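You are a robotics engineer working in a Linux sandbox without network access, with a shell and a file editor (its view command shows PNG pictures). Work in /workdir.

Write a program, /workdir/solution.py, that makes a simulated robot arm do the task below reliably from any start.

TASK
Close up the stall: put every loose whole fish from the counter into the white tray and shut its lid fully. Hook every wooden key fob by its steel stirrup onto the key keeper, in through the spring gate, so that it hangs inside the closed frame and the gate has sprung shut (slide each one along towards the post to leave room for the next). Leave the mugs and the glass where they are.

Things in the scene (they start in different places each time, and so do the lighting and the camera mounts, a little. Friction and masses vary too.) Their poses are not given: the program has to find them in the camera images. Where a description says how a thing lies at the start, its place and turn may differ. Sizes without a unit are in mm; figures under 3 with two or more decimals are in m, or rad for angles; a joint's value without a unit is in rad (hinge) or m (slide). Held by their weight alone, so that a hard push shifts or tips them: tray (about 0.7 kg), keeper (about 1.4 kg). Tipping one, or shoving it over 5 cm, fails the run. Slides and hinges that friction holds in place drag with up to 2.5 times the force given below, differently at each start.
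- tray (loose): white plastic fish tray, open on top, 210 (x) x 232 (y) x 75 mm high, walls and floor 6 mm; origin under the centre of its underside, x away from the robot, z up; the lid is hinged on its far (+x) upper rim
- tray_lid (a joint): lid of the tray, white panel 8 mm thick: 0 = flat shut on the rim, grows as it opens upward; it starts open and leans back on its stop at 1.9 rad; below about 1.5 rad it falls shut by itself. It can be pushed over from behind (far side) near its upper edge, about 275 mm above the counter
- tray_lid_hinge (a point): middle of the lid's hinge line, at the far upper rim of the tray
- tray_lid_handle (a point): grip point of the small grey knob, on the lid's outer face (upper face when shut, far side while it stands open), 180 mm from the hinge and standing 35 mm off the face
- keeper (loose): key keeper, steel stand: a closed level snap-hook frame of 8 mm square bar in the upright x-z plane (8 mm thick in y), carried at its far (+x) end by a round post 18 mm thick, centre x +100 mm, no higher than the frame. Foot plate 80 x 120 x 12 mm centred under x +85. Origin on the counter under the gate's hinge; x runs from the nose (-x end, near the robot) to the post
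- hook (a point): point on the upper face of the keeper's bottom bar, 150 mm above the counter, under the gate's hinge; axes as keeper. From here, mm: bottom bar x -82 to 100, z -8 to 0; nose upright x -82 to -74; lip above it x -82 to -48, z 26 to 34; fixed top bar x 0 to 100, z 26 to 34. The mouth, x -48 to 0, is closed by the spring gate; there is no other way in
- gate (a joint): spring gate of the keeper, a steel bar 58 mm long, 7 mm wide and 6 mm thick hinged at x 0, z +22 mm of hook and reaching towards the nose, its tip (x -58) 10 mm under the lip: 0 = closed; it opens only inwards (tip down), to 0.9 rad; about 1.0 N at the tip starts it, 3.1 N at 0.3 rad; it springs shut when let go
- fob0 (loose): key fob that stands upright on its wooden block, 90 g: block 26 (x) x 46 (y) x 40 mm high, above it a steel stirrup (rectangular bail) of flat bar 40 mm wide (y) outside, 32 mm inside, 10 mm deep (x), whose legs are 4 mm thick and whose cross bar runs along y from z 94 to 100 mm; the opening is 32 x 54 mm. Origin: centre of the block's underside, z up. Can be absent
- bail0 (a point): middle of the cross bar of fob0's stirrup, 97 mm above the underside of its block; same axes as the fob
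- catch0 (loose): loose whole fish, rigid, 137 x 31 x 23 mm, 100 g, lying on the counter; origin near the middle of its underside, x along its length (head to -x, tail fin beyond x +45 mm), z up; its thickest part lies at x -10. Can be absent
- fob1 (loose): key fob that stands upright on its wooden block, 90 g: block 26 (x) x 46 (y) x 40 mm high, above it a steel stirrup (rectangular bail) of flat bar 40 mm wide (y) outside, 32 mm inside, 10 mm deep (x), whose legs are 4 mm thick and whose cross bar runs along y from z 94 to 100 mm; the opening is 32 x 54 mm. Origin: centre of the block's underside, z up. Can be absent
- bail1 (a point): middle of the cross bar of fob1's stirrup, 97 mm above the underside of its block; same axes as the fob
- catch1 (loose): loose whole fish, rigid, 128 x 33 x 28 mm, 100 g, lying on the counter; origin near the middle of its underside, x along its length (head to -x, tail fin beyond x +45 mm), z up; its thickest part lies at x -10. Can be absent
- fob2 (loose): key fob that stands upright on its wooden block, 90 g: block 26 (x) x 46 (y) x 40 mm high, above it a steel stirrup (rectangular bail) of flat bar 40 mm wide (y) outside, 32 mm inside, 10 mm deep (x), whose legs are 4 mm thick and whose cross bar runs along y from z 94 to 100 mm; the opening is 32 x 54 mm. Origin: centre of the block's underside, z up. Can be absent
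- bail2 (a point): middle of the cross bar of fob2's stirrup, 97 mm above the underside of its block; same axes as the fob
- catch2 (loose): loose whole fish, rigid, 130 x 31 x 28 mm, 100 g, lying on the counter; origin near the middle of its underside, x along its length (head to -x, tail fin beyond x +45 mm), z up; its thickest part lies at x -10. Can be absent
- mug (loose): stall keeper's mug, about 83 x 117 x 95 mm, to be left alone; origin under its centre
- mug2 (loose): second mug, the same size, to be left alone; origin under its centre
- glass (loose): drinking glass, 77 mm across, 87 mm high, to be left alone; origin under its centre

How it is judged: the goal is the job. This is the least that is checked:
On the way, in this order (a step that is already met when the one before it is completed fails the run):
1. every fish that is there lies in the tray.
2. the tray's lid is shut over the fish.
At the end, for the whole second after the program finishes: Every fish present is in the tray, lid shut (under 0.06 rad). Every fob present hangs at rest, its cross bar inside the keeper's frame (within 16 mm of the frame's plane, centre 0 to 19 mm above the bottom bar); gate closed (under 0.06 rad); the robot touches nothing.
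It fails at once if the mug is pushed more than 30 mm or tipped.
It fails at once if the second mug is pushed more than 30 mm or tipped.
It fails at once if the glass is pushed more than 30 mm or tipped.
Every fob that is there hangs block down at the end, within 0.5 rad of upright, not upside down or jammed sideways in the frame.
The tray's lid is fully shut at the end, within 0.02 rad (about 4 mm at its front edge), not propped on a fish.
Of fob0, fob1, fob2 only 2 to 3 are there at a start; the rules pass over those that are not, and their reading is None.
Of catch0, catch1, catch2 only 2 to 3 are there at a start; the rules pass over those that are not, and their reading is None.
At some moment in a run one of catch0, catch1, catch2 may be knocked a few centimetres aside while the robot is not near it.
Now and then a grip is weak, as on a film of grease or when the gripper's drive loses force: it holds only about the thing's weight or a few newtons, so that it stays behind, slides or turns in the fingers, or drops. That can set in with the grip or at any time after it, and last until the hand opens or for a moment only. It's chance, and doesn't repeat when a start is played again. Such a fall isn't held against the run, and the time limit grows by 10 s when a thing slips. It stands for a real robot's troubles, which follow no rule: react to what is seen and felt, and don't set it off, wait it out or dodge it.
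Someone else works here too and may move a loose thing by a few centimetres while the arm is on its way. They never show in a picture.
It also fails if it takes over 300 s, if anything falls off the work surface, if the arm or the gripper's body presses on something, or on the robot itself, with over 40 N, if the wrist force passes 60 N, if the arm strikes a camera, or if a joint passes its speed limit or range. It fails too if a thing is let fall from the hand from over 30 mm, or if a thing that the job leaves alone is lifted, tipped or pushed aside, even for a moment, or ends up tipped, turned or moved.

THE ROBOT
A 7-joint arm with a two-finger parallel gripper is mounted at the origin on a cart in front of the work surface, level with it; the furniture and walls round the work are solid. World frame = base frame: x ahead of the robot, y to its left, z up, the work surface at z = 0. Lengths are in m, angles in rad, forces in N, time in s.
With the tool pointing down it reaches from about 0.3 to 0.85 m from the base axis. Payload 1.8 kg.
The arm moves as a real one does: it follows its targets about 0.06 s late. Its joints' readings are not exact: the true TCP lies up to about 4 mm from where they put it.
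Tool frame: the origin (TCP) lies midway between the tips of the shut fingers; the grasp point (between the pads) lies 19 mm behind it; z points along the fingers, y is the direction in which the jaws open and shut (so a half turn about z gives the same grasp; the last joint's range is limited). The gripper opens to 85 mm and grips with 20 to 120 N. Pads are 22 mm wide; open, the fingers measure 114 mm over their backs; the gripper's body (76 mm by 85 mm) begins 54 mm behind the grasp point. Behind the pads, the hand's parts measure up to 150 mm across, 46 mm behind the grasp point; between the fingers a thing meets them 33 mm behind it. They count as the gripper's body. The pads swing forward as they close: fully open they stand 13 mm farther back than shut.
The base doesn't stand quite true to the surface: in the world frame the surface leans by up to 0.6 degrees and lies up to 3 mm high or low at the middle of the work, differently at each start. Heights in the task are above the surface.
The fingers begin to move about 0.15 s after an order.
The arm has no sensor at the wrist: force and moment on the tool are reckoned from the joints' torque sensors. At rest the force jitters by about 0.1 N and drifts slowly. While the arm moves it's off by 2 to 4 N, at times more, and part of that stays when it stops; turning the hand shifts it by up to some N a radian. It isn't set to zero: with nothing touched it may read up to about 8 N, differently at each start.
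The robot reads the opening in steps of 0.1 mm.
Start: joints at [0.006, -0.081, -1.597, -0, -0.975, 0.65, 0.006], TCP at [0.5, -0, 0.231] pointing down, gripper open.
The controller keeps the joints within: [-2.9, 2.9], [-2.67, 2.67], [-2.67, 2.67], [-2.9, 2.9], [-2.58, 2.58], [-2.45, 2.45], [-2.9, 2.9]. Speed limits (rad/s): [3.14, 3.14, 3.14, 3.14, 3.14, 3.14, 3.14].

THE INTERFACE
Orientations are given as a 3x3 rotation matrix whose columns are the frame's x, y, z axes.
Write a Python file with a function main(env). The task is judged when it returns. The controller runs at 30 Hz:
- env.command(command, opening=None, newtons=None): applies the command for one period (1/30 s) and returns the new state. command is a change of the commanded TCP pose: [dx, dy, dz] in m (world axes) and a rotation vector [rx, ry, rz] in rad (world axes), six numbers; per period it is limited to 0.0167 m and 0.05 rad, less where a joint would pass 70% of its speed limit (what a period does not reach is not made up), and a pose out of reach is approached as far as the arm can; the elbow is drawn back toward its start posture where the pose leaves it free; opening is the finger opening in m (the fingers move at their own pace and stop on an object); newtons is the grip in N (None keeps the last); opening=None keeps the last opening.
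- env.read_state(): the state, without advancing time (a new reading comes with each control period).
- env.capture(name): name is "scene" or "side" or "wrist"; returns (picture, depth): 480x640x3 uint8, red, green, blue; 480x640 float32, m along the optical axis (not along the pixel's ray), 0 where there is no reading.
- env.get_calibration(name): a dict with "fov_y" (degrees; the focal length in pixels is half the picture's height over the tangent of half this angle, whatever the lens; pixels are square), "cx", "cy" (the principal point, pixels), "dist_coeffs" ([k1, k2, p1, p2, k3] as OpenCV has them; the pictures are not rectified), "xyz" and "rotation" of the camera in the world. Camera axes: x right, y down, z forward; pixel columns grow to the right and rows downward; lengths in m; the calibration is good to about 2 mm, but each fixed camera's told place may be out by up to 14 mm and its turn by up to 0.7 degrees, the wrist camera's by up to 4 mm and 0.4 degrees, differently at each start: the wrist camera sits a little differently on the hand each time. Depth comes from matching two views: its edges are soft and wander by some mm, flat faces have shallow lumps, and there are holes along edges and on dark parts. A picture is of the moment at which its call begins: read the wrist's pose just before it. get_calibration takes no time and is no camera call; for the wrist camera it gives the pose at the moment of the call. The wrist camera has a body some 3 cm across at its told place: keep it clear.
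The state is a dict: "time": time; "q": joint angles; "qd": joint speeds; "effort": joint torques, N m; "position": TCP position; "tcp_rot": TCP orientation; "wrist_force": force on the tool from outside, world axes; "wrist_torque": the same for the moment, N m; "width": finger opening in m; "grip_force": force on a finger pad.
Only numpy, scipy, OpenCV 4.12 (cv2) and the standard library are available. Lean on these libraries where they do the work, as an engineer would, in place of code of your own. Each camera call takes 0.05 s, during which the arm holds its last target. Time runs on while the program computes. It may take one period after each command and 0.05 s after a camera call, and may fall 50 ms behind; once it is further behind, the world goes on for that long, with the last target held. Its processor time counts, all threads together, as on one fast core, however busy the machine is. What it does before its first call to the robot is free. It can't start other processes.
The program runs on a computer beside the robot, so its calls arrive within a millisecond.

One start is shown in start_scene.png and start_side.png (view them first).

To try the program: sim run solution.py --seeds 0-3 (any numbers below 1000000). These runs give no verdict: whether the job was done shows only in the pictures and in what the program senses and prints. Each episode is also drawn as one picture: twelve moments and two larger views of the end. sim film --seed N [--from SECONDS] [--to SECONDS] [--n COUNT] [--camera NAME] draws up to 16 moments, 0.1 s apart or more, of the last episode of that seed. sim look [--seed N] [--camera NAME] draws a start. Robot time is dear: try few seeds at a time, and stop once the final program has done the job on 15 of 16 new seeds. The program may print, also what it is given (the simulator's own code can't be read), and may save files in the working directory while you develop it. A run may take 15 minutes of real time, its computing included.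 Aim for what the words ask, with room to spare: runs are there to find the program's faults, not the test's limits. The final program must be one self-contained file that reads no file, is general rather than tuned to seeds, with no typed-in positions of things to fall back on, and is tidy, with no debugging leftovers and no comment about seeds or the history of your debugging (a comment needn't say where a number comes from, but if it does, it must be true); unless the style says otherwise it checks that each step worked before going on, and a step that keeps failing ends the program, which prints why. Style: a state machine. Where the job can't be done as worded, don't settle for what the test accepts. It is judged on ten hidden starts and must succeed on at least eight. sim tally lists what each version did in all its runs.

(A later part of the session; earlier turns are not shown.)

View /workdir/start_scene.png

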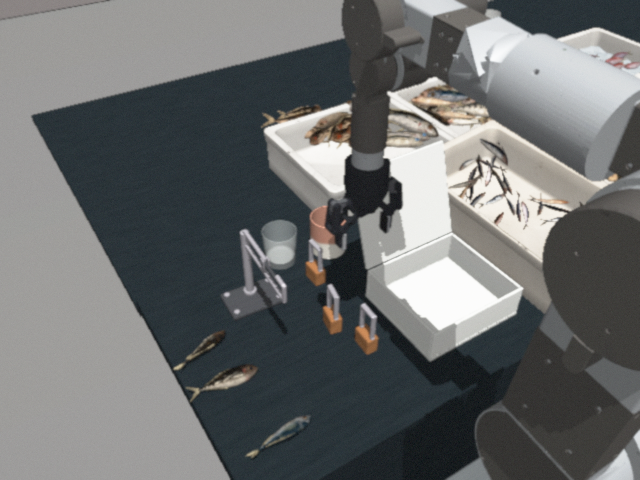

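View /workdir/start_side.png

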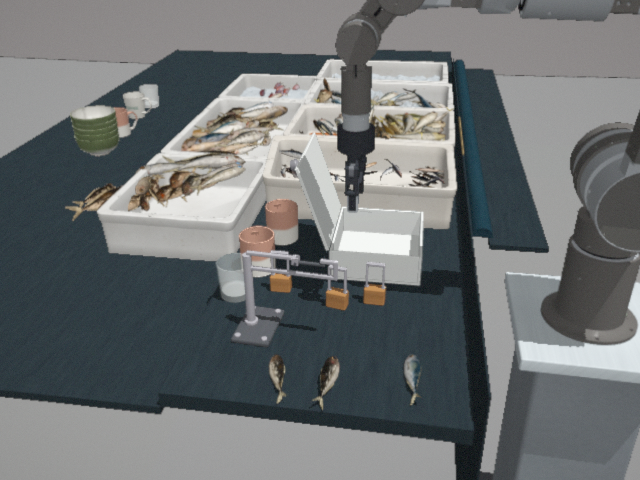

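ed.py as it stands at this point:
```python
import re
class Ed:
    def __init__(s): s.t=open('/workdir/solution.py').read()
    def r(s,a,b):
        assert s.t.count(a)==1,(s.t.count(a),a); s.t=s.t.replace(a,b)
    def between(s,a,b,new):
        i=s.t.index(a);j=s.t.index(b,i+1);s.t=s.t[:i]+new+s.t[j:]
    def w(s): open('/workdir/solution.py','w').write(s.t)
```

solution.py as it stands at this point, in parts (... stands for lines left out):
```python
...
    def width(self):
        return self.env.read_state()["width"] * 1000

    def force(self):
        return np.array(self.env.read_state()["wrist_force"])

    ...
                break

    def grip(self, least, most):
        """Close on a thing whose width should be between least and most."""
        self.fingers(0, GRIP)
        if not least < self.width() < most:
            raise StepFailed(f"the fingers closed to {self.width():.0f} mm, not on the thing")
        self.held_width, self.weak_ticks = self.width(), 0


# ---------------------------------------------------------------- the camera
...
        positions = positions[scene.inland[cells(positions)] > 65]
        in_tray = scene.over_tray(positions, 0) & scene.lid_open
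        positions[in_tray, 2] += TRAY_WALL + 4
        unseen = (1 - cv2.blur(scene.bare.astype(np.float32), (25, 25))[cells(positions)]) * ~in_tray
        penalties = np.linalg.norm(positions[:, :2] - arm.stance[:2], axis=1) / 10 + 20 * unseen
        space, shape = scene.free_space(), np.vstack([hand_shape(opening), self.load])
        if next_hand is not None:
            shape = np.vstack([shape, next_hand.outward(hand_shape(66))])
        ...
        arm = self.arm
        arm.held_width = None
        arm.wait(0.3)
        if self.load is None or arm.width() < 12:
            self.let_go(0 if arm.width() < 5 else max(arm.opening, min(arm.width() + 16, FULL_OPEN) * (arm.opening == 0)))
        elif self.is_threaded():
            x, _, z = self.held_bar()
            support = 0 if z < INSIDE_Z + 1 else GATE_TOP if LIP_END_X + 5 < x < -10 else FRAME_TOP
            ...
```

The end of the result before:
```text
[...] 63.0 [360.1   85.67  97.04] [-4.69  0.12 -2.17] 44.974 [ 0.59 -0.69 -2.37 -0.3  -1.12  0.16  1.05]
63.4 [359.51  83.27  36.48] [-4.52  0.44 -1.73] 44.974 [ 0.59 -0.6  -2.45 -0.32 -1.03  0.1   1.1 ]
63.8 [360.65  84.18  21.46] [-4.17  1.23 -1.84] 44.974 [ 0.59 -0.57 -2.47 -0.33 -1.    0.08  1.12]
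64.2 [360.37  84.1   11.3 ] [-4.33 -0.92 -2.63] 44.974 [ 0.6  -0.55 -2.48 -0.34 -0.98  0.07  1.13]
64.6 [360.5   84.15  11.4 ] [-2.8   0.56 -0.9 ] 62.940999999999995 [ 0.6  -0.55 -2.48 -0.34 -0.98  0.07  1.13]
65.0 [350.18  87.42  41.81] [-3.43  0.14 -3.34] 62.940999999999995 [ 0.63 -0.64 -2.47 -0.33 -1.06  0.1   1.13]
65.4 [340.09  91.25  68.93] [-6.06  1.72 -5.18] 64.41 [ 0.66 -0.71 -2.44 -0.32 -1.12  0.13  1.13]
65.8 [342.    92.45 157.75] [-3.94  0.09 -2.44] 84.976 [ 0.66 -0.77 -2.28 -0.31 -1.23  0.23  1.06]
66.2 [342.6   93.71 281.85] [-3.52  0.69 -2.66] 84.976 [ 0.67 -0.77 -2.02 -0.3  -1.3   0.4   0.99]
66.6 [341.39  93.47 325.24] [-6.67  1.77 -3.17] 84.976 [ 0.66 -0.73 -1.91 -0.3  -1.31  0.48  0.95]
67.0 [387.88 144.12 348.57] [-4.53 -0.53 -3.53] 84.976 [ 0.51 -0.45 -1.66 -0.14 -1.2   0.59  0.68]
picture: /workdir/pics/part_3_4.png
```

```bash
cd /workdir; sim film --seed 4 --from 28.4 --to 31 --n 16 --camera side
```

```text
picture: /workdir/pics/part_4_4.png
```

View /workdir/pics/part_4_4.png

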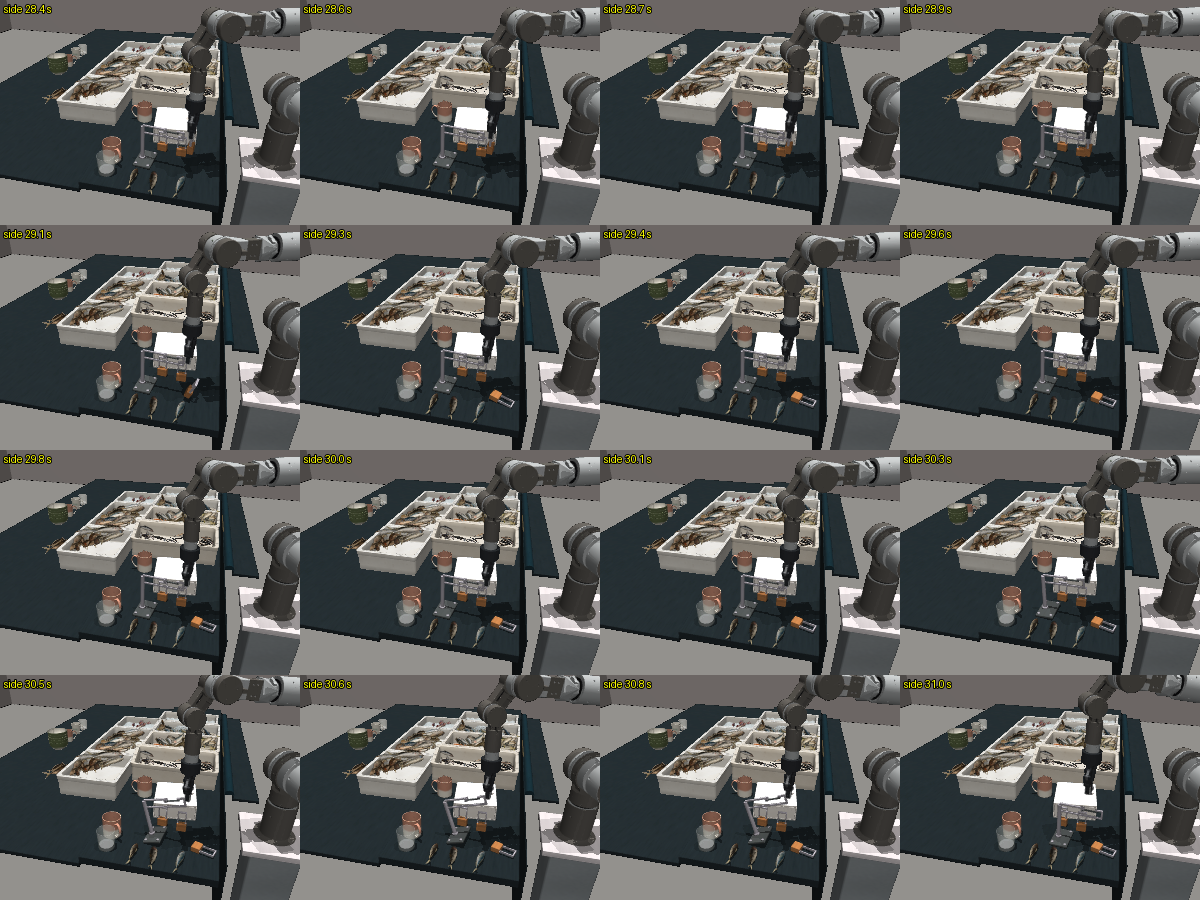

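```bash
cd /workdir; python3 - <<'E'
from ed import *
e=Ed()
e.r('''        """Close on a thing whose width should be between least and most."""
        self.fingers(0, GRIP)
''','''        """Close on a thing whose width should be between least and most.

        The fingers are sent only a little further, so that they clamp nothing else if it slips out.
        """
        self.fingers(max(least - 9, 0), GRIP)
''')
e.r('''    def force(self):''','''    def holds_something(self):
        return self.width() > self.opening + 3

    def force(self):''')
e.between("        if self.load is None or arm.width() < 12:","        elif self.is_threaded",'''        if self.load is None or not arm.holds_something():
            closed = self.load is not None or arm.holds_something()
            self.let_go(min(arm.width() + 16, FULL_OPEN) if closed else arm.opening)
''')
e.r('''        unseen = (1 - cv2.blur(scene.bare.astype(np.float32), (25, 25))[cells(positions)]) * ~in_tray
        penalties = np.linalg.norm(positions[:, :2] - arm.stance[:2], axis=1) / 10 + 20 * unseen
''','''        distance = np.linalg.norm(positions[:, :2] - arm.stance[:2], axis=1)
        unseen = 1 - cv2.blur(scene.bare.astype(np.float32), (25, 25))[cells(positions)]
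        penalties = distance / 10 + 20 * unseen * (~in_tray & (distance > 1))
''')
e.w()
E
cat -n solution.py | sed -n '1,420p'
```

```bash
cd /workdir; cat -n solution.py | sed -n '420,900p'
```

```bash
cd /workdir; cat -n solution.py | sed -n '900,1300p'
```

```bash
cd /workdir; cat -n solution.py | sed -n '1300,1700p'; wc solution.py
```

```text
     1	"""Close up the stall: fish into the tray, lid shut, key fobs onto the keeper.
     2	
     3	The job is a state machine (class Job). Everything is found with the wrist camera and
     4	looked at again just before it is touched. A step that fails leads to RECOVER, which puts
     5	down what is held and surveys the counter afresh; too many failures end the program.
     6	
     7	Lengths are in mm, in a frame levelled to the counter (z = height above it). A "stance" is
     8	a tool pose with level jaws: (x, y, z, yaw, tilt), where yaw is the heading of the camera's
     9	side of the hand and a positive tilt leans the hand towards that side.
    10	"""
    11	from collections import Counter, namedtuple
    12	from enum import Enum, auto
    13	from functools import partial
    14	from itertools import product
    15	
    16	import cv2
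    17	import numpy as np
    18	from scipy import ndimage, sparse, spatial
    19	from scipy.sparse import csgraph
    20	from scipy.spatial.transform import Rotation
    21	
    22	RATE = 30
    23	TIME_LIMIT = 285
    24	MAX_FAILURES = 5                        # of any one step
    25	
    26	# The robot.
    27	START_STANCE = (500, 0, 231, 0, 0)
    28	REACH = (300, 830)
    29	MAX_TWIST = 2.65                        # tool yaw either side of the arm's own heading
    30	FULL_OPEN = 85
    31	GRIP, WEAK_GRIP = 55, 12                # N
    32	PAD_FACE_X, KNUCKLE_Z = 9.1, -66.2      # landmarks on the open fingers, tool frame
    33	SIGHT = 640                             # the camera's depth is not trusted beyond this
    34	SURVEY_STANCES = ((470, -90, 380, 0, 0), (640, 130, 380, 0, 0), (450, 210, 380, 0, 0))
    35	
    36	# The tray; origin under its centre.
    37	TRAY_HALF = np.array([105, 116])
    38	TRAY_WALL, TRAY_RIM = 6, 75
    39	LID_LENGTH, LID_THICKNESS, LID_OPEN = 210, 8, 1.9
    40	
    41	# The keeper; origin at the hook point. Positions of a fob are those of its cross bar's middle.
    42	HOOK_HEIGHT = 150
    43	NOSE_X, LIP_END_X, POST_X, POST_END_X = -82, -48, 100, 109
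    44	FRAME_TOP, GATE_TOP = 34, 25
    45	FAR_STAND_OFF, NEAR_STAND_OFF = -158, -112  # x of the two looks on the way to the nose
    46	THREAD_Z = 43                           # nose midway between cross bar and block
    47	MOUTH_X, PRESSED_Z = -38, 19            # cross bar on the gate, just below the lip
    48	LATCH_X, LATCH_Z = -67, 13              # between the nose and the gate's tip
    49	SLIDE_Z, REST_Z = 8, 4.5
    50	INSIDE_Z = 14                           # lower than this, a cross bar is below the shut gate
    51	FIRST_SLOT, SLOT_PITCH = 68, 33
    52	
    53	# The things to be moved.
    54	BAR_HEIGHT = 97                         # cross bar above the fob's underside
    55	BAR_GRIP_DEPTH = 23                     # cross bar behind the TCP
    56	STANDING_LEAN = 0.8                     # of the hand that picks up a fallen fob to stand it up
    57	FISH_HEAD, FISH_TAIL, FISH_HALF_WIDTH = 60, 82, 16
    58	TAIL_GRASP = 24                         # from a fish's middle to where it gets slim
    59	CUP_HEIGHT = 98
    60	FISH_VOLUME = 45e3                      # under a fish's upper face, as the camera sees it
    61	
    62	# The map of the work area.
    63	MAP_ORIGIN, MAP_SHAPE, CELL = np.array([200, -480]), (350, 480), 2
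    64	LAYER, MAP_TOP = 5, 300
    65	ROUTE_STEP = 14
    66	NUDGE_LENGTH = 65
    67	HOVER = 80                              # back from a grasp, along the tool's axis
    68	
    69	
    70	class StepFailed(Exception):
    71	    """A step did not have the effect it should have had."""
    72	
    73	
    74	class GiveUp(Exception):
    75	    """Something is wrong that trying again would not put right."""
    76	
    77	
    78	class NoRoom(StepFailed):
    79	    """The hand cannot get round the thing where it lies."""
    80	
    81	
    82	class Bump(StepFailed):
    83	    """The hand met something it should not have."""
    84	
    85	
    86	# ---------------------------------------------------------------- geometry
    87	
    88	class Pose:
    89	    """A rigid frame: rotation R and origin p."""
    90	
    91	    def __init__(self, R, p):
    92	        self.R, self.p = np.asarray(R, float), np.asarray(p, float)
    93	
    94	    def __matmul__(self, other):
    95	        return Pose(self.R @ other.R, self.outward(other.p))
    96	
    97	    def inverse(self):
    98	        return Pose(self.R.T, -self.p @ self.R)
    99	
   100	    def outward(self, points):
   101	        return np.asarray(points) @ self.R.T + self.p
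   102	
   103	    def inward(self, points):
   104	        return (np.asarray(points) - self.p) @ self.R
   105	
   106	    @property
   107	    def yaw(self):
   108	        return np.arctan2(self.R[1, 0], self.R[0, 0])
   109	
   110	
   111	def upright(x, y, z, yaw):
   112	    return Pose(Rotation.from_euler("z", yaw).as_matrix(), (x, y, z))
   113	
   114	
   115	def tool_turn(yaw, tilt):
   116	    return Rotation.from_euler("ZYX", (yaw, tilt, np.pi)).as_matrix()
   117	
   118	
   119	def tool_pose(stance):
   120	    return Pose(tool_turn(*stance[3:]), stance[:3])
   121	
   122	
   123	def wrap(angle):
   124	    return (angle + np.pi) % (2 * np.pi) - np.pi
   125	
   126	
   127	def raised(stance, height):
   128	    return np.asarray(stance, float) + (0, 0, height, 0, 0)
   129	
   130	
   131	def backed_off(stance, distance):
   132	    """The stance drawn back along the tool's axis."""
   133	    return np.r_[tool_pose(stance).outward((0, 0, -distance)), stance[3:]]
   134	
   135	
   136	def reachable(positions, yaw, tilt):
   137	    wrist = positions[:, :2] + 250 * np.sin(tilt) * np.array([np.cos(yaw), np.sin(yaw)])
   138	    tip_radius, wrist_radius = np.linalg.norm(positions[:, :2], axis=1), np.linalg.norm(wrist, axis=1)
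   139	    twist = yaw - np.arctan2(wrist[:, 1], wrist[:, 0])
   140	    return ((np.minimum(tip_radius, wrist_radius) > REACH[0]) & (np.maximum(tip_radius, wrist_radius) < REACH[1])
   141	            & (abs(twist) < MAX_TWIST))
   142	
   143	
   144	def within(points, low, high):
   145	    return np.logical_and.reduce([(axis > a) & (axis < b) for axis, a, b in zip(points.T, low, high)])
   146	
   147	
   148	def box(low, high, step=5):
   149	    """Points that fill a box."""
   150	    axes = [np.linspace(a, b, int(np.ceil((b - a) / step)) + 1) for a, b in zip(low, high)]
   151	    return np.stack(np.meshgrid(*axes, indexing="ij"), -1).reshape(-1, len(axes))
   152	
   153	
   154	def ends(values, share=1):
   155	    return np.percentile(values, (share, 100 - share))
   156	
   157	
   158	def main_axis(xy, weights=None):
   159	    """Heading of the longest extent of flat points, taken away from the robot."""
   160	    axis = np.linalg.eigh(np.cov(xy.T, aweights=weights))[1][:, 1]
   161	    return np.arctan2(*(axis if axis[0] > 0 else -axis)[::-1])
   162	
   163	
   164	def fit_plane(points):
   165	    """(a, b, c) of z = a x + b y + c, with outliers left out."""
   166	    terms, keep = np.c_[points[:, :2], np.ones(len(points))], slice(None)
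   167	    for _ in range(5):
   168	        plane = np.linalg.lstsq(terms[keep], points[keep, 2], rcond=None)[0]
   169	        error = abs(terms @ plane - points[:, 2])
   170	        keep = error <= 3 * np.median(error)
   171	    return plane
   172	
   173	
   174	def thinned(points, size):
   175	    """Indices of one point from each cube of the given size."""
   176	    cubes = np.floor(points / size).astype(np.int64)
   177	    return np.unique(cubes @ 4096 ** np.arange(cubes.shape[1]), return_index=True)[1]
   178	
   179	
   180	def underside(points):
   181	    """The lowest point of each column: all that counts against a height map."""
   182	    points = points[np.argsort(points[:, 2])]
   183	    return points[thinned(points[:, :2], 5)]
   184	
   185	
   186	def hand_shape(opening):
   187	    """Points that fill the hand and its camera, in the tool frame."""
   188	    tip, inner = -13 * (opening / FULL_OPEN) ** 2.5, opening / 2
   189	    half = np.vstack([box((-11, inner, tip - 6), (11, inner + 8, tip), 4),
   190	                      box((-11, inner, tip - 42), (11, inner + 14, tip - 6), 4),
   191	                      box((-14, inner, tip - 55), (14, inner + 30, tip - 42)),
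   192	                      box((-18, 0, -110), (18, min(inner + 38, 75), tip - 55)),
   193	                      box((-38, 0, -280), (38, 43, -73), 8),
   194	                      box((38, 0, -162), (85, 18, -126), 6)])
   195	    return np.vstack([half, half * (1, -1, 1)])
   196	
   197	
   198	def fish_shape():
   199	    """Points that fill a fish; origin under its middle, x towards the tail."""
   200	    body = box((-FISH_HEAD, -FISH_HALF_WIDTH, 0), (FISH_TAIL, FISH_HALF_WIDTH, 24), 4)
   201	    body[:, 1] *= np.interp(body[:, 0], (-FISH_HEAD, -35, 15, 55, FISH_TAIL), (0.4, 1, 1, 0.4, 1))
   202	    return body
   203	
   204	
   205	FISH_SHAPE = fish_shape()
   206	FOOT_SHAPE = box((45, -60, 12 - HOOK_HEIGHT), (125, 60, 12 - HOOK_HEIGHT), CELL)
   207	FRAME_SHAPE = box((NOSE_X, -4, -8), (POST_END_X, 4, FRAME_TOP), CELL)
   208	FOB_SHAPE = np.vstack([box((-13, -23, -BAR_HEIGHT), (13, 23, 40 - BAR_HEIGHT), 4),
   209	                       box((-5, -20, 40 - BAR_HEIGHT), (5, 20, 3), 4)])
   210	
   211	
   212	# ---------------------------------------------------------------- the arm
   213	
   214	class Arm:
   215	    """Smooth, force-guarded moves, with a watch on what is held."""
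   216	
   217	    def __init__(self, env):
   218	        self.env = env
   219	        self.level = upright(0, 0, 0, 0)    # world frame to counter frame
   220	        self.held_width = None              # set while a load is being watched
   221	        self.weak_ticks = 0
   222	        self.opening = FULL_OPEN            # as last ordered
   223	        self.stance = np.array(START_STANCE, float)
   224	        self.sent = tool_pose(self.stance)  # the commanded pose, world frame
   225	
   226	    def pose(self):
   227	        state = self.env.read_state()
   228	        return self.level @ Pose(state["tcp_rot"], np.multiply(state["position"], 1000))
   229	
   230	    def width(self):
   231	        return self.env.read_state()["width"] * 1000
   232	
   233	    def holds_something(self):
   234	        return self.width() > self.opening + 3
   235	
   236	    def force(self):
   237	        return np.array(self.env.read_state()["wrist_force"])
   238	
   239	    def wait(self, seconds):
   240	        for _ in range(round(seconds * RATE)):
   241	            self.env.command(np.zeros(6))
   242	
   243	    def send(self, stance, share=1):
   244	        """Command a stance, or a share of the way to it."""
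   245	        goal = self.level.inverse() @ tool_pose(stance)
   246	        shift = share * (goal.p - self.sent.p)
   247	        turn = share * Rotation.from_matrix(goal.R @ self.sent.R.T).as_rotvec()
   248	        self.env.command(np.r_[shift / 1000, turn])
   249	        self.sent = Pose(Rotation.from_rotvec(turn).as_matrix() @ self.sent.R, self.sent.p + shift)
   250	        self.stance = stance
   251	
   252	    def move(self, goal, speed=250, max_force=20):
   253	        """Go straight to a stance. Backs off from a bump; stops if the grip fails."""
   254	        start, change = self.stance, np.asarray(goal, float) - self.stance
   255	        distance, angle = np.linalg.norm(change[:3]), np.linalg.norm(change[3:] * (1, 2))
   256	        seconds = max(distance / speed, angle / 0.85, np.sqrt(distance / 200), np.sqrt(angle))
   257	        phase = np.linspace(0, 1, int(seconds * RATE) + 4)[1:]
   258	        path = start + np.outer(phase ** 2 * (3 - 2 * phase), change)
   259	        rest, push = self.force(), np.zeros(3)
   260	        for k, stance in enumerate(path):
   261	            self.send(stance)
   262	            push += 0.5 * (self.force() - rest - push)
   263	            if np.linalg.norm(push) > max_force:
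   264	                for back in path[max(k - 5, 0):k][::-1]:
   265	                    self.send(back)
   266	                raise Bump(f"the hand met something with {np.linalg.norm(push):.0f} N")
   267	            if self.held_width is not None:
   268	                self.watch_grip()
   269	
   270	    def watch_grip(self):
   271	        self.weak_ticks = self.weak_ticks + 1 if self.env.read_state()["grip_force"] < WEAK_GRIP else 0
   272	        lost = self.width() < self.held_width - 8
   273	        if lost or self.weak_ticks > RATE // 3:
   274	            self.held_width = None
   275	            raise StepFailed("the load slipped out of the fingers" if lost else "the grip has gone weak")
   276	
   277	    def settle(self, tolerance=1.0):
   278	        """Wait until the arm has caught up with its target, making up what the controller dropped."""
   279	        goal = tool_pose(self.stance)
   280	        for _ in range(3):
   281	            for tick in range(RATE):
   282	                self.wait(1 / RATE)
   283	                error = goal.inverse() @ self.pose()
   284	                if (tick >= 4 and np.linalg.norm(error.p) < tolerance
   285	                        and Rotation.from_matrix(error.R).magnitude() < 0.012):
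   286	                    return
   287	            self.sent = self.level.inverse() @ self.pose()
   288	            if np.linalg.norm(error.p) > 25:
   289	                break
   290	            for ticks_left in range(12, 0, -1):
   291	                self.send(self.stance, 1 / ticks_left)
   292	        self.stance = np.r_[self.pose().p, self.stance[3:]]
   293	        raise StepFailed("the arm did not get to its target")
   294	
   295	    def lower_onto(self, height):
   296	        """Lower the TCP to a height, or until the load meets what is under it."""
   297	        try:
   298	            self.move(np.r_[self.stance[:2], height, self.stance[3:]], speed=50, max_force=9)
   299	        except Bump:
   300	            pass
   301	        self.settle(1.5)
   302	
   303	    def start_fingers(self, opening, newtons=None):
   304	        self.held_width, self.opening = None, opening
   305	        self.env.command(np.zeros(6), opening / 1000, newtons)
   306	
   307	    def fingers(self, opening, newtons=None):
   308	        """Move the fingers and wait until they have stopped."""
   309	        self.start_fingers(opening, newtons)
   310	        self.wait(0.3)
   311	        for _ in range(20):
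   312	            before = self.width()
   313	            self.wait(0.1)
   314	            if abs(self.width() - before) < 0.25:
   315	                break
   316	
   317	    def grip(self, least, most):
   318	        """Close on a thing whose width should be between least and most.
   319	
   320	        The fingers are sent only a little further, so that they clamp nothing else if it slips out.
   321	        """
   322	        self.fingers(max(least - 9, 0), GRIP)
   323	        if not least < self.width() < most:
   324	            raise StepFailed(f"the fingers closed to {self.width():.0f} mm, not on the thing")
   325	        self.held_width, self.weak_ticks = self.width(), 0
   326	
   327	
   328	# ---------------------------------------------------------------- the camera
   329	
   330	View = namedtuple("View", "points in_tool wood dark eye depth solid")
   331	
   332	
   333	class Camera:
   334	    """The wrist camera, as a source of coloured points in the counter frame."""
   335	
   336	    def __init__(self, env, arm):
   337	        self.env, self.arm = env, arm
   338	        self.offset = np.zeros(3)           # error of the told place, tool frame
   339	        lens = env.get_calibration("wrist")
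   340	        self.focal = 240 / np.tan(np.radians(lens["fov_y"]) / 2)
   341	        self.centre = np.array([lens["cx"], lens["cy"]])
   342	        self.distortion = np.array(lens["dist_coeffs"])
   343	        matrix = np.array([[self.focal, 0, lens["cx"]], [0, self.focal, lens["cy"]], [0, 0, 1]])
   344	        pixels = np.dstack(np.meshgrid(np.arange(640.0), np.arange(480.0))).reshape(-1, 1, 2)
   345	        flat = cv2.undistortPoints(pixels, matrix, self.distortion).reshape(480, 640, 2)
   346	        self.rays = np.dstack([flat, np.ones((480, 640))])
   347	        self.ray_lengths = np.linalg.norm(self.rays, axis=2)
   348	
   349	    def look(self):
   350	        tool, told = self.arm.pose(), self.env.get_calibration("wrist")
   351	        picture, depth = self.env.capture("wrist")
   352	        eye = self.arm.level @ Pose(told["rotation"], np.multiply(told["xyz"], 1000))
   353	        eye.p -= tool.R @ self.offset
   354	        depth = depth * 1000
   355	        filled = np.where(depth > 0, depth, np.inf)
   356	        spread = cv2.dilate(depth, np.ones((3, 3))) - cv2.erode(filled, np.ones((3, 3)))
   357	        # Leave out what is smeared across an edge, and the skirt that trails behind one.
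   358	        solid = (depth > 0) & (spread < 0.03 * depth) & (cv2.erode(filled, np.ones((13, 13))) > 0.86 * depth)
   359	        solid &= depth * self.ray_lengths < SIGHT
   360	        _, patches, sizes, _ = cv2.connectedComponentsWithStats(solid.view(np.uint8), connectivity=4)
   361	        solid &= sizes[patches, cv2.CC_STAT_AREA] >= 25
   362	        points = eye.outward(self.rays[solid] * depth[solid, None])
   363	        hue, saturation, value = cv2.cvtColor(picture, cv2.COLOR_RGB2HSV)[solid].T
   364	        washed_out = (hue >= 13) & (saturation > 95) & (value > 195)
   365	        wood = (hue >= 9) & (hue <= 27) & (value > 50) & ((saturation > 130) | washed_out)
   366	        dark = (value < 125) & (hue > 60) & (hue < 125)
   367	        return View(points, tool.inward(points), wood, dark, eye, depth, solid)
   368	
   369	    def calibrate(self):
   370	        """Correct the camera's told place by where it sees the fully open fingers."""
   371	        for _ in range(2):
   372	            seen = self.look().in_tool
   373	            folded = np.c_[seen[:, 0], abs(seen[:, 1]) - self.arm.width() / 2, seen[:, 2]]
   374	            faces = seen[within(folded, (3, 1, -43), (25, 5, -25)), 0]
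   375	            knuckles = seen[within(folded, (-6, 11.5, -78), (2, 16.5, -58)), 2]
   376	            pads = seen[within(folded, (-4, -6, -43), (4, 6, -25)), 1]
   377	            left, right = pads[pads > 0], pads[pads < 0]
   378	            if min(len(faces), len(knuckles), len(left), len(right)) < 30:
   379	                raise StepFailed("the camera does not see the fingers")
   380	            self.offset += (np.median(faces) - PAD_FACE_X, (np.median(left) + np.median(right)) / 2,
   381	                            np.median(knuckles) - KNUCKLE_Z)
   382	
   383	    def covers(self, view, points):
   384	        """Which of the points the view shows anew, or shows to be gone."""
   385	        local = view.eye.inward(points)
   386	        flat = local[:, :2] / np.maximum(local[:, 2:], 1)
   387	        flat *= 1 + self.distortion[0] * np.minimum(np.sum(flat ** 2, 1, keepdims=True), 1)
   388	        pixels = flat * self.focal + self.centre
   389	        shown = within(pixels, (2, 2), (637, 477)) & (np.linalg.norm(local, axis=1) < SIGHT)
   390	        column, row = pixels[shown].round().astype(int).T
   391	        beyond = cv2.dilate(view.depth, np.ones((5, 5)))[row, column] - local[shown, 2]
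   392	        shown[shown] = beyond > np.where(view.solid[row, column], -5, 15)
   393	        return shown
   394	
   395	
   396	# ---------------------------------------------------------------- maps and free space
   397	
   398	def cells(points):
   399	    index = ((points[..., :2] - MAP_ORIGIN) / CELL).astype(int)
   400	    return np.clip(index[..., 0], 0, MAP_SHAPE[0] - 1), np.clip(index[..., 1], 0, MAP_SHAPE[1] - 1)
   401	
   402	
   403	def places(mask):
   404	    return (np.argwhere(mask) + 0.5) * CELL + MAP_ORIGIN
   405	
   406	
   407	def height_map(points):
   408	    heights = np.zeros(MAP_SHAPE, np.float32)
   409	    np.maximum.at(heights, cells(points), points[:, 2].astype(np.float32))
   410	    return heights
   411	
   412	
   413	def clusters(points, gap, least):
   414	    """Groups of points that lie apart by about the gap or more, seen from above."""
   415	    near = cv2.dilate((height_map(points) > 0).astype(np.uint8), np.ones((gap // CELL,) * 2))
   416	    labels = cv2.connectedComponents(near)[1][cells(points)]
   417	    return [points[labels == k] for k in np.flatnonzero(np.bincount(labels, minlength=1) >= least)]
   418	
   419	
   420	class FreeSpace:
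```

```text
   420	class FreeSpace:
   421	    """Sideways distance to the nearest obstacle, at every place and height."""
   422	
   423	    def __init__(self, obstacles):
   424	        heights = height_map(obstacles)
   425	        heights[0, 0] = np.inf              # so that no layer is without an obstacle
   426	        self.distance = np.empty((MAP_TOP // LAYER + 1, *MAP_SHAPE), np.uint8)
   427	        for k, layer in enumerate(self.distance):
   428	            free = (heights <= max(k * LAYER - 2, 0)).view(np.uint8)
   429	            cv2.convertScaleAbs(cv2.distanceTransform(free, cv2.DIST_L2, 3), layer, CELL)
   430	
   431	    def gaps(self, shape, positions):
   432	        """Room round a shape (turned as it will be) with its origin at each position."""
   433	        points = np.atleast_2d(positions)[:, None] + underside(shape)
   434	        layers = np.clip(points[..., 2] / LAYER, 0, len(self.distance) - 1).astype(int)
   435	        return (self.distance[(layers, *cells(points))] * (points[..., 2] > 0)).min(1).astype(float)
   436	
   437	    def route(self, shape, start, goal, height, waypoints, wariness):
   438	        """Corners of a roomy level path, or None.
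   439	
   440	        The path may bend at the given grid of waypoints; wariness(xy) adds to a place's cost.
   441	        """
   442	        roomy, least = 24, 5
   443	        nodes = np.vstack([start, goal, waypoints])
   444	
   445	        def cost(xy):
   446	            gap = self.gaps(shape, np.c_[xy, np.full(len(xy), height)])
   447	            return np.where(gap < least, np.inf, 1 + (np.maximum(roomy - gap, 0) / 8) ** 2 + wariness(xy))
   448	
   449	        def worst(a, b):
   450	            return cost(np.linspace(a, b, int(np.linalg.norm(b - a) / 7) + 2)).max()
   451	
   452	        if not np.isfinite(cost(nodes[:2])).all():
   453	            return None
   454	        if worst(start, goal) <= cost(nodes[:2]).max() + 0.5:
   455	            return [goal]
   456	        if not len(waypoints):
   457	            return None
   458	        costs = cost(nodes)
   459	        i, j = spatial.cKDTree(nodes).query_pairs(1.5 * ROUTE_STEP, output_type="ndarray").T
   460	        weights = (np.linalg.norm(nodes[i] - nodes[j], axis=1) + 1) * (costs[i] + costs[j])
   461	        usable = np.isfinite(weights)
   462	        graph = sparse.csr_matrix((weights[usable], (i[usable], j[usable])), (len(nodes),) * 2)
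   463	        onward = csgraph.dijkstra(graph, False, 1, return_predecessors=True)[1]
   464	        if onward[0] < 0:
   465	            return None
   466	        path, corners = [0], []
   467	        while path[-1] != 1:
   468	            path.append(onward[path[-1]])
   469	        while len(path) > 1:
   470	            skip = next(k for k in range(len(path) - 1, 0, -1) if k == 1
   471	                        or worst(nodes[path[0]], nodes[path[k]]) <= 1.2 * costs[path[:k + 1]].max())
   472	            corners.append(nodes[path[skip]])
   473	            path = path[skip:]
   474	        return corners
   475	
   476	
   477	# ---------------------------------------------------------------- finding things
   478	
   479	Fish = namedtuple("Fish", "pose top")               # pose: on the counter, x towards the tail
   480	Fob = namedtuple("Fob", "pose posture")             # pose: at the middle of the cross bar
   481	Posture = Enum("Posture", "STANDING LYING ASKEW")   # of an askew fob, only the block's place is known
   482	
   483	
   484	def find_tray(points, guess=None):
   485	    """Pose of the open tray, from the lines of its rim; its floor gives the first guess."""
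   486	    heights = height_map(points)
   487	    if guess is None:
   488	        floor = cv2.blur((abs(heights - TRAY_WALL) < 2.5).astype(np.float32), (95, 105))
   489	        guess = upright(*places(floor == floor.max())[0], 0, 0)
   490	    rim = places(abs(heights - TRAY_RIM + 2) < 7)
   491	    rim = np.c_[rim, np.zeros(len(rim))]
   492	    rim = rim[np.all(abs(guess.inward(rim)[:, :2]) < TRAY_HALF + 60, axis=1)]
   493	    shifts, best = np.arange(-55, 56), (0, None)
   494	    for turn in np.arange(-0.4, 0.41, 0.01):
   495	        frame = guess @ upright(0, 0, 0, turn)
   496	        local, score, centre = frame.inward(rim), 0, []
   497	        for axis, half in enumerate(TRAY_HALF - TRAY_WALL // 2):
   498	            counts = np.bincount((local[:, axis] + 300).round().astype(int), minlength=600)
   499	            lines = ndimage.gaussian_filter1d(counts.astype(float), 2)
   500	            fit = lines[300 - half + shifts] + lines[300 + half + shifts]
   501	            score += fit.max()
   502	            centre.append(shifts[fit.argmax()] if fit.max() > 12 else 0)
   503	        if score > max(best[0], 30):
   504	            best = score, frame @ upright(*centre, 0, 0)
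   505	    return best[1]
   506	
   507	
   508	def find_keeper(points, guess=None):
   509	    """Pose of the hook point, from the top of the frame; a guess fills in what is not seen."""
   510	    points = points[abs(points[:, 2] - HOOK_HEIGHT - FRAME_TOP) < 4]
   511	    if guess is not None:
   512	        points = points[within(guess.inward(points), (-150, -70, 0), (170, 70, 70))]
   513	    groups = clusters(points, 70, 60)
   514	    if not groups:
   515	        return None
   516	    top = max(groups, key=len)
   517	    top = top[thinned(top[:, :2], 0.7)]
   518	    yaw = main_axis(top[:, :2])
   519	    length = np.ptp(upright(0, 0, 0, yaw).inward(top)[:, 0])
   520	    if length < 130 and guess is None:
   521	        return None
   522	    if length < 65 or (length < 130 and abs(yaw - guess.yaw) < 0.05):
   523	        yaw = guess.yaw
   524	    line = upright(*np.median(top, 0), yaw)
   525	    along, across, _ = line.inward(top).T
   526	    along = along[abs(across) < 5]
   527	    if len(along) < 30:
   528	        return None
   529	    nose = np.sort(along)[5]
   530	    lip = along[along < nose + 50]
   531	    x = nose - NOSE_X - 1.5                 # the camera loses the very end against the counter
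   532	    if abs(np.ptp(ends(lip)) - (LIP_END_X - NOSE_X - 2)) < 4:
   533	        x = ends(lip).mean() - (NOSE_X + LIP_END_X) / 2 - 0.5
   534	    elif np.ptp(along) > 130:
   535	        x = np.sort(along)[-5] - POST_X + 1
   536	    elif np.ptp(along) > 50:
   537	        x = line.inward(guess.p)[0]
   538	    return line @ upright(x, 0, -FRAME_TOP, 0)
   539	
   540	
   541	def part_fish(heights, blob):
   542	    """Masks of the single fish in a blob: each cell goes to the nearest of the ridges in it."""
   543	    for level in np.arange(11, heights[blob].max() - 2, 1.5):
   544	        labels = ndimage.label(ndimage.binary_opening(blob & (heights > level)))[0]
   545	        ridges = [labels == k for k in np.flatnonzero(np.bincount(labels.ravel())[1:] * CELL ** 2 > 150) + 1]
   546	        if len(ridges) > 1:
   547	            xy, parts = places(blob), np.zeros(MAP_SHAPE, int)
   548	            frames = [upright(*places(ridge).mean(0), 0, main_axis(places(ridge))) for ridge in ridges]
   549	            parts[blob] = 1 + np.argmin([np.linalg.norm(frame.inward(np.c_[xy, 0 * xy[:, 0]]) * (0.2, 1, 0), axis=1)
   550	                                         for frame in frames], axis=0)
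   551	            return [parts == k + 1 for k in range(len(ridges))]
   552	    return []
   553	
   554	
   555	def find_fish(points, bare):
   556	    """The fish among low points; bare marks the counter, which must lie round them."""
   557	    heights = cv2.morphologyEx(height_map(points), cv2.MORPH_CLOSE, np.ones((2, 2)))
   558	    heights[cv2.dilate((heights > 53).astype(np.uint8), np.ones((7, 7))) > 0] = 0
   559	    labels = ndimage.label(ndimage.binary_opening(heights > 11))[0]
   560	    found, blobs = [], [labels == k for k in np.flatnonzero(np.bincount(labels.ravel())[1:] * CELL ** 2 > 450) + 1]
   561	    while blobs:
   562	        blob = blobs.pop()
   563	        ring = (cv2.dilate(blob.astype(np.uint8), np.ones((21, 21))) > 0) & ~blob
   564	        if blob.sum() < 50 or bare[ring].mean() < 0.25:
   565	            continue
   566	        xy, z = places(blob), heights[blob]
   567	        pose = upright(*np.average(xy, 0, z), 0, main_axis(xy, z))
   568	        local = pose.inward(np.c_[xy, z])
   569	        length, width, _ = np.ptp(local, axis=0)
   570	        back = z[within(local, (-15, -5), (15, 5))]
   571	        if width > 48 or length > 155:
   572	            blobs += [part for part in part_fish(heights, blob) if part.sum() < blob.sum()]
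   573	        elif length > 55 and width > 14 and len(back) > 40 and np.median(back) > 17:
   574	            if np.average(local[:, 0] ** 3, weights=z) < 0:     # the tail is the long, thin end
   575	                pose = pose @ upright(0, 0, 0, np.pi)
   576	            found.append(Fish(pose, np.percentile(back, 90)))
   577	    return found
   578	
   579	
   580	def standing_fob(centre, others):
   581	    """The fob whose cross bar is above a block, or None."""
   582	    bar = others[(np.linalg.norm(others[:, :2] - centre, axis=1) < 36) & (abs(others[:, 2] - BAR_HEIGHT - 2) < 5)]
   583	    if len(bar) < 12:
   584	        return None
   585	    frame = upright(*np.median(bar, 0), main_axis(bar[:, :2]) - np.pi / 2)
   586	    depth, length, _ = (ends(axis, 2) for axis in frame.inward(bar).T)
   587	    pose = frame @ upright(depth.mean(), length.mean(), -3, 0)
   588	    if np.ptp(depth) < 18 and 22 < np.ptp(length) < 50 and abs(pose.inward((*centre, 0))[0]) < 14:
   589	        return Fob(pose, Posture.STANDING)
   590	    return None
   591	
   592	
   593	def lying_fob(face, others):
   594	    """The fob whose block has this upper face and whose stirrup lies beside it, or None."""
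   595	    centre, size, angle = cv2.minAreaRect(face[:, :2].astype(np.float32))
   596	    plane = fit_plane(face)
   597	    if min(size) < 20 or max(size) < 33 or np.linalg.norm(plane[:2]) > 0.3:
   598	        return None
   599	    normal = np.r_[-plane[:2], 1] / np.linalg.norm(np.r_[plane[:2], 1])
   600	    depth = 23 if np.median(face[:, 2]) > 41 else 13
   601	    middle = np.r_[centre, plane @ (*centre, 1)] - depth * normal
   602	    best = 40, None
   603	    for heading in np.radians(angle) + np.arange(4) * np.pi / 2:
   604	        axis = np.cross((-np.sin(heading), np.cos(heading), 0), normal)
   605	        axis /= np.linalg.norm(axis)
   606	        frame = Pose(np.c_[-normal, np.cross(normal, axis), axis], middle)
   607	        stirrup = within(frame.inward(others), (-depth, -23, 26), (-depth + 14, 23, 83)).sum()
   608	        if stirrup > best[0]:
   609	            best = stirrup, Fob(frame @ upright(0, 0, BAR_HEIGHT - 20, 0), Posture.LYING)
   610	    return best[1]
   611	
   612	
   613	def find_fobs(points, wood):
   614	    """The fobs on the counter, by their wooden blocks."""
   615	    found = []
   616	    for block in clusters(points[wood & (points[:, 2] > 16)], 10, 60):
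   617	        centre, size, _ = cv2.minAreaRect(block[:, :2].astype(np.float32))
   618	        top = np.percentile(block[:, 2], 90)
   619	        if max(size) > 68 or top > 62:
   620	            continue
   621	        others = points[~wood & (np.linalg.norm(points[:, :2] - centre, axis=1) < 90)]
   622	        fob = standing_fob(centre, others)
   623	        if fob is None and len(thinned(block, 2)) > 220:
   624	            fob = (lying_fob(block[block[:, 2] > top - 7], others)
   625	                   or Fob(upright(*centre, BAR_HEIGHT, 0), Posture.ASKEW))
   626	        if fob is not None and all(np.linalg.norm(fob.pose.p - other.pose.p) > 20 for other in found):
   627	            found.append(fob)
   628	    return found
   629	
   630	
   631	def bars_on_keeper(points, keeper):
   632	    """(x, z) of the cross bars that reach out on either side of the keeper's frame."""
   633	    local = keeper.inward(points)
   634	    local[:, 1] = abs(local[:, 1])
   635	    local = local[within(local, (NOSE_X - 5, 11.5, -2), (86, 24, 46))]
   636	    local = local[np.argsort(local[:, 0])]
   637	    bars = []
   638	    for group in np.split(local, np.flatnonzero(np.diff(local[:, 0]) > 6) + 1):
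   639	        if len(group) >= 12:
   640	            top = group[group[:, 2] > np.percentile(group[:, 2], 90) - 2.5]
   641	            bars.append((ends(top[:, 0], 3).mean(), np.median(top[:, 2]) - 3))
   642	    return bars
   643	
   644	
   645	def gate_is_shut(points, keeper):
   646	    local = keeper.inward(points)
   647	    gate = local[within(local, (-45, -2.5, -15), (-28, 2.5, 40)), 2]
   648	    return len(gate) > 10 and abs(np.median(gate) - GATE_TOP) < 2.5
   649	
   650	
   651	def fob_in_hand(view, lean):
   652	    """Pose of the held fob's cross bar in the tool frame; lean stands where the keeper hides the block."""
   653	    seen = view.in_tool
   654	    folded = np.c_[seen[:, 0], abs(seen[:, 1]), seen[:, 2]]
   655	    bar = seen[within(folded, (-16, 8, -48), (16, 16, 4))]
   656	    if len(bar) < 40:
   657	        raise StepFailed("the fob is not in the hand")
   658	    bar = bar[bar[:, 2] < np.percentile(bar[:, 2], 20) + 2.5]
   659	    top = np.array([ends(bar[:, 0], 2).mean(), 0, np.median(bar[:, 2])])
   660	    block = seen[within(folded, (-55, 7, top[2] + 42), (55, 14, top[2] + 63))]
   661	    block = block[abs(np.linalg.norm((block - top)[:, ::2], axis=1) - 60.5) < 2.5]
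   662	    if len(block) > 40:
   663	        edges = ends(np.arctan2(block[:, 0] - top[0], block[:, 2] - top[2]))
   664	        lean = edges.mean() if np.ptp(edges) > 0.28 else lean
   665	    return Pose(Rotation.from_euler("YX", (lean, np.pi)).as_matrix(), top) @ upright(0, 0, -3, 0)
   666	
   667	
   668	def block_of(fob):
   669	    return fob.pose.outward((0, 0, 20 - BAR_HEIGHT))
   670	
   671	
   672	def back_depth(in_tool):
   673	    """Tool z of a gripped fish's back, just beside the pads on the camera's side."""
   674	    back = in_tool[within(in_tool, (16, -6, -60), (32, 6, 35)), 2]
   675	    return np.median(back) if len(back) > 10 else 100
   676	
   677	
   678	def lean_of(grasp):
   679	    """The tilt of the hand at which a fob held like this is upright."""
   680	    return np.arctan2(-grasp.R[0, 2], -grasp.R[2, 2])
   681	
   682	
   683	class Scene:
   684	    """What is known of the counter, kept up to date view by view."""
   685	
   686	    def __init__(self, camera):
   687	        self.camera = camera
   688	        self.tray = self.keeper = None
   689	        self.lid_open = True
   690	        self.bars = []                                  # (x, z) of the cross bars on the keeper
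   691	        self.bare = np.zeros(MAP_SHAPE, np.uint8)       # where the counter itself has been seen
   692	        self.inland = None                              # distance from the counter's edge
   693	        self.clear()
   694	
   695	    def clear(self):
   696	        self.points, self.wood = np.empty((0, 3)), np.empty(0, bool)
   697	
   698	    def forget(self, mask):
   699	        self.points, self.wood = self.points[~mask], self.wood[~mask]
   700	
   701	    def add(self, view, load=None):
   702	        """Replace what the view shows, leaving out the hand and its load."""
   703	        self.forget(self.camera.covers(view, self.points))
   704	        new = within(view.points, (*MAP_ORIGIN, -4), (*(MAP_ORIGIN + np.multiply(MAP_SHAPE, CELL)), MAP_TOP))
   705	        jaw = np.c_[view.in_tool[:, 0], abs(view.in_tool[:, 1]), view.in_tool[:, 2]]
   706	        new &= ~within(jaw, (-30, self.camera.arm.width() / 2 - 4, -200), (30, 90, 2)) & (jaw[:, 2] > -50)
   707	        if load is not None:
   708	            new &= ~within(view.in_tool, load.min(0) - 10, load.max(0) + 10)
   709	        self.bare[cells(view.points[new & view.dark & (view.points[:, 2] < 4)])] = 1
   710	        new = np.flatnonzero(new & (view.points[:, 2] > 3.5))
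   711	        new = new[thinned(view.points[new], 1.5)]
   712	        self.points = np.vstack([self.points, view.points[new]])
   713	        self.wood = np.r_[self.wood, view.wood[new]]
   714	
   715	    def find_edges(self):
   716	        solid = cv2.morphologyEx(self.bare, cv2.MORPH_OPEN, np.ones((7, 7)))
   717	        counter = cv2.fillConvexPoly(np.zeros_like(solid), cv2.convexHull(cv2.findNonZero(solid)), 1)
   718	        self.inland = CELL * cv2.distanceTransform(counter, cv2.DIST_L2, 3)
   719	
   720	    def over_tray(self, points, margin):
   721	        return np.all(abs(self.tray.inward(points)[:, :2]) < TRAY_HALF + margin, axis=1)
   722	
   723	    def on_lid(self, points):
   724	        local = self.tray.inward(points)
   725	        return within(local, (TRAY_HALF[0] - 20, -TRAY_HALF[1] - 20, TRAY_RIM + 8), (240, TRAY_HALF[1] + 20, 400))
   726	
   727	    def on_frame(self, points):
   728	        """Points of the keeper's frame and of what hangs on it."""
   729	        local = self.keeper.inward(points)
   730	        mask = within(local, (NOSE_X - 20, -30, -42), (POST_END_X + 8, 30, 60))
   731	        for x, z in self.bars:
   732	            mask |= within(local, (x - 22, -34, z - BAR_HEIGHT - 6), (x + 22, 34, z))
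   733	        return mask
   734	
   735	    def on_foot(self, points):
   736	        local = self.keeper.inward(points) + (0, 0, HOOK_HEIGHT)
   737	        return within(local, (40, -65, -5), (130, 65, 16)) | within(local, (82, -18, -5), (118, 18, 200))
   738	
   739	    def on_thing(self, thing):
   740	        """Which of the known points belong to a fish or a fob."""
   741	        local = thing.pose.inward(self.points)
   742	        if isinstance(thing, Fish):
   743	            return within(local, (-FISH_HEAD - 8, -23, 0), (FISH_TAIL + 8, 23, thing.top + 12))
   744	        half_depth = 18 if thing.posture is Posture.STANDING else 30
   745	        return within(local, (-half_depth, -29, -BAR_HEIGHT - 6), (half_depth, 29, 9))
   746	
   747	    def contents(self):
   748	        """Points of what lies in the tray."""
   749	        inside = self.over_tray(self.points, -TRAY_WALL - 7) & ~self.on_lid(self.points)
   750	        return self.points[inside & (self.points[:, 2] > TRAY_WALL + 5)]
   751	
   752	    def loose_fish(self):
   753	        """Fish on the counter, and any that would keep the lid from shutting."""
   754	        low = ~(self.on_frame(self.points) | self.on_foot(self.points) | self.over_tray(self.points, 8))
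   755	        for fob in self.loose_fobs():
   756	            if fob.posture is not Posture.ASKEW:
   757	                low &= ~self.on_thing(fob)
   758	        fish = [one for one in find_fish(self.points[low], self.bare) if self.inland[cells(one.pose.p)] > 15]
   759	        contents = self.contents()
   760	        for body in clusters(contents[contents[:, 2] > TRAY_RIM - 25], 8, 60):
   761	            if np.percentile(body[:, 2], 95) > TRAY_RIM - 6:
   762	                fish.append(Fish(upright(*body[:, :2].mean(0), 0, main_axis(body[:, :2])), np.median(body[:, 2]) + 4))
   763	        return fish
   764	
   765	    def fish_in_tray(self):
   766	        """About how many fish the tray holds, by their bulk."""
   767	        floor = self.points[self.over_tray(self.points, -20) & (self.points[:, 2] < TRAY_WALL + 5), 2]
   768	        heights = cv2.morphologyEx(height_map(self.contents()), cv2.MORPH_CLOSE, np.ones((2, 2)))
   769	        return np.sum(heights[heights > 0] - np.median(np.r_[floor, TRAY_WALL])) * CELL ** 2 / FISH_VOLUME
   770	
   771	    def loose_fobs(self):
   772	        free = ~(self.on_frame(self.points) | self.on_foot(self.points) | self.over_tray(self.points, 2))
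   773	        fobs = find_fobs(self.points[free], self.wood[free])
   774	        return [fob for fob in fobs if self.inland[cells(block_of(fob))] > 10]
   775	
   776	    def overhang(self):
   777	        """Points that fill the keeper's frame and the fobs on it."""
   778	        return self.keeper.outward(np.vstack([FRAME_SHAPE] + [FOB_SHAPE + (x, 0, z) for x, z in self.bars]))
   779	
   780	    def free_space(self, without=False, overhang=True):
   781	        """Room among all that has been seen; the thin parts are drawn in from their known shapes."""
   782	        keep = self.points[:, 2] > np.where(self.over_tray(self.points, 0), TRAY_WALL + 7, 10)
   783	        keep &= ~np.asarray(without)
   784	        tray = box((*-TRAY_HALF, TRAY_RIM), (*TRAY_HALF, TRAY_RIM), CELL)
   785	        if self.lid_open:
   786	            lid = box((-LID_LENGTH, -TRAY_HALF[1], 0), (0, TRAY_HALF[1], 0), CELL)
   787	            hinge = Pose(Rotation.from_euler("y", LID_OPEN).as_matrix(), (TRAY_HALF[0], 0, TRAY_RIM))
   788	            tray = np.vstack([tray[(abs(tray[:, :2]) >= TRAY_HALF - TRAY_WALL).any(1)], hinge.outward(lid)])
   789	        # The thin rims of mugs and glasses show poorly, so whatever stands up gets a taller, wider outline.
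   790	        tall = self.points[keep & within(self.points[:, 2:], (48,), (CUP_HEIGHT,))]
   791	        tall = tall[~(self.over_tray(tall, 12) | self.on_frame(tall))] * (1, 1, 0)
   792	        outline = tall[thinned(tall, CELL), None] + box((-3, -3, CUP_HEIGHT), (3, 3, CUP_HEIGHT), 3)
   793	        known = [self.tray.outward(tray), self.keeper.outward(FOOT_SHAPE), outline.reshape(-1, 3)]
   794	        if overhang:
   795	            known.append(self.overhang())
   796	        else:
   797	            keep &= ~self.on_frame(self.points) | self.on_foot(self.points)
   798	        return FreeSpace(np.vstack([self.points[keep], *known]))
   799	
   800	
   801	class Approach:
   802	    """Room for the hand near points it may touch, where it may reach in under the keeper's frame."""
   803	
   804	    def __init__(self, scene, touchable):
   805	        self.above, self.below = scene.free_space(touchable), scene.free_space(touchable, overhang=False)
   806	        self.overhang = spatial.cKDTree(scene.overhang())
   807	
   808	    def gaps_at(self, shape, positions):
   809	        """Room round a shape (turned as it will be) at each position."""
   810	        low = underside(shape)
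   811	        gaps = self.below.gaps(low, positions)
   812	        for k in np.flatnonzero((gaps > 0) & (self.above.gaps(low, positions) < 14)):
   813	            gaps[k] = min(gaps[k], self.overhang.query(shape + positions[k], distance_upper_bound=14)[0].min())
   814	        return gaps
   815	
   816	    def gaps_on_the_way(self, hand, turn, positions):
   817	        """Room for the hand to come down to its hover, and along its own axis to each position."""
   818	        shape, back = hand @ turn.T, -HOVER * turn[:, 2]
   819	        low = underside(shape)
   820	        return np.minimum.reduce([self.gaps_at(shape, positions), self.below.gaps(low, positions + back / 2),
   821	                                  self.above.gaps(low, positions + back)])
   822	
   823	
   824	# ---------------------------------------------------------------- the job
   825	
   826	class State(Enum):
   827	    CALIBRATE = auto()
   828	    SURVEY = auto()
   829	    CHOOSE = auto()
   830	    PICK_FISH = auto()
   831	    STOW_FISH = auto()
   832	    SHUT_LID = auto()
   833	    STAND_FOB = auto()
   834	    PICK_FOB = auto()
   835	    BRING_FOB = auto()
   836	    REGRIP_FOB = auto()
   837	    PRESS_GATE = auto()
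   838	    LATCH = auto()
   839	    HANG_FOB = auto()
   840	    INSPECT = auto()
   841	    NUDGE = auto()
   842	    RECOVER = auto()
   843	    DONE = auto()
   844	
   845	
   846	class Job:
   847	    """The state machine: each state is the method of its name, which returns the next state."""
   848	
   849	    def __init__(self, env):
   850	        self.env = env
   851	        self.arm = Arm(env)
   852	        self.camera = Camera(env, self.arm)
   853	        self.scene = Scene(self.camera)
   854	        self.fish_count = self.fob_count = 0
   855	        self.surveyed = False       # nothing has been handled since the last survey
   856	        self.target = None          # the thing being dealt with
   857	        self.load = None            # points of what is held, tool frame
   858	        self.grasp = None           # pose of a held fob, tool frame
   859	        self.back_depth = None      # of a held fish, as it was gripped
   860	
   861	    def run(self):
   862	        state, failures = State.CALIBRATE, Counter()
   863	        while state is not State.DONE:
   864	            now = self.env.read_state()["time"]
   865	            if now > TIME_LIMIT:
   866	                print(f"Stopped at {state.name}: out of time.")
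   867	                return
   868	            try:
   869	                state = getattr(self, state.name.lower())()
   870	            except StepFailed as reason:
   871	                print(f"{now:.0f} s, {state.name}: {reason}")
   872	                failures[state] += 1
   873	                if failures[state] >= MAX_FAILURES:
   874	                    print(f"Stopped: {state.name} keeps failing: {reason}.")
   875	                    return
   876	                if state is not State.CALIBRATE:
   877	                    state = State.NUDGE if isinstance(reason, NoRoom) else State.RECOVER
   878	            except GiveUp as reason:
   879	                print(f"Stopped at {state.name}: {reason}.")
   880	                return
   881	        print(f"Done: {self.fish_count} fish under the shut lid, {len(self.scene.bars)} fobs on the keeper.")
   882	
   883	    # ------------------------------------------------------------ shared moves
   884	
   885	    def look(self):
   886	        self.arm.settle(3)
   887	        view = self.camera.look()
   888	        self.scene.add(view, self.load)
   889	        return view
   890	
   891	    def travel(self, goal, heights=(215,), speed=280):
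   892	        """Go to a stance along a clear level path, at the lowest of the heights that has one.
   893	
   894	        The empty hand goes straight. A load is taken round things rather than over them,
   895	        and away from the counter's edge, so that little harm is done if it slips.
   896	        """
   897	        arm, scene, goal = self.arm, self.scene, np.asarray(goal, float)
   898	        start, space, loaded = arm.stance, scene.free_space(), self.load is not None
   899	        shape = np.vstack([hand_shape(arm.width()), self.load]) if loaded else hand_shape(arm.opening)
   900	        turns = np.linspace(start, goal, int(np.linalg.norm((goal - start)[3:]) / 0.15) + 2)
```

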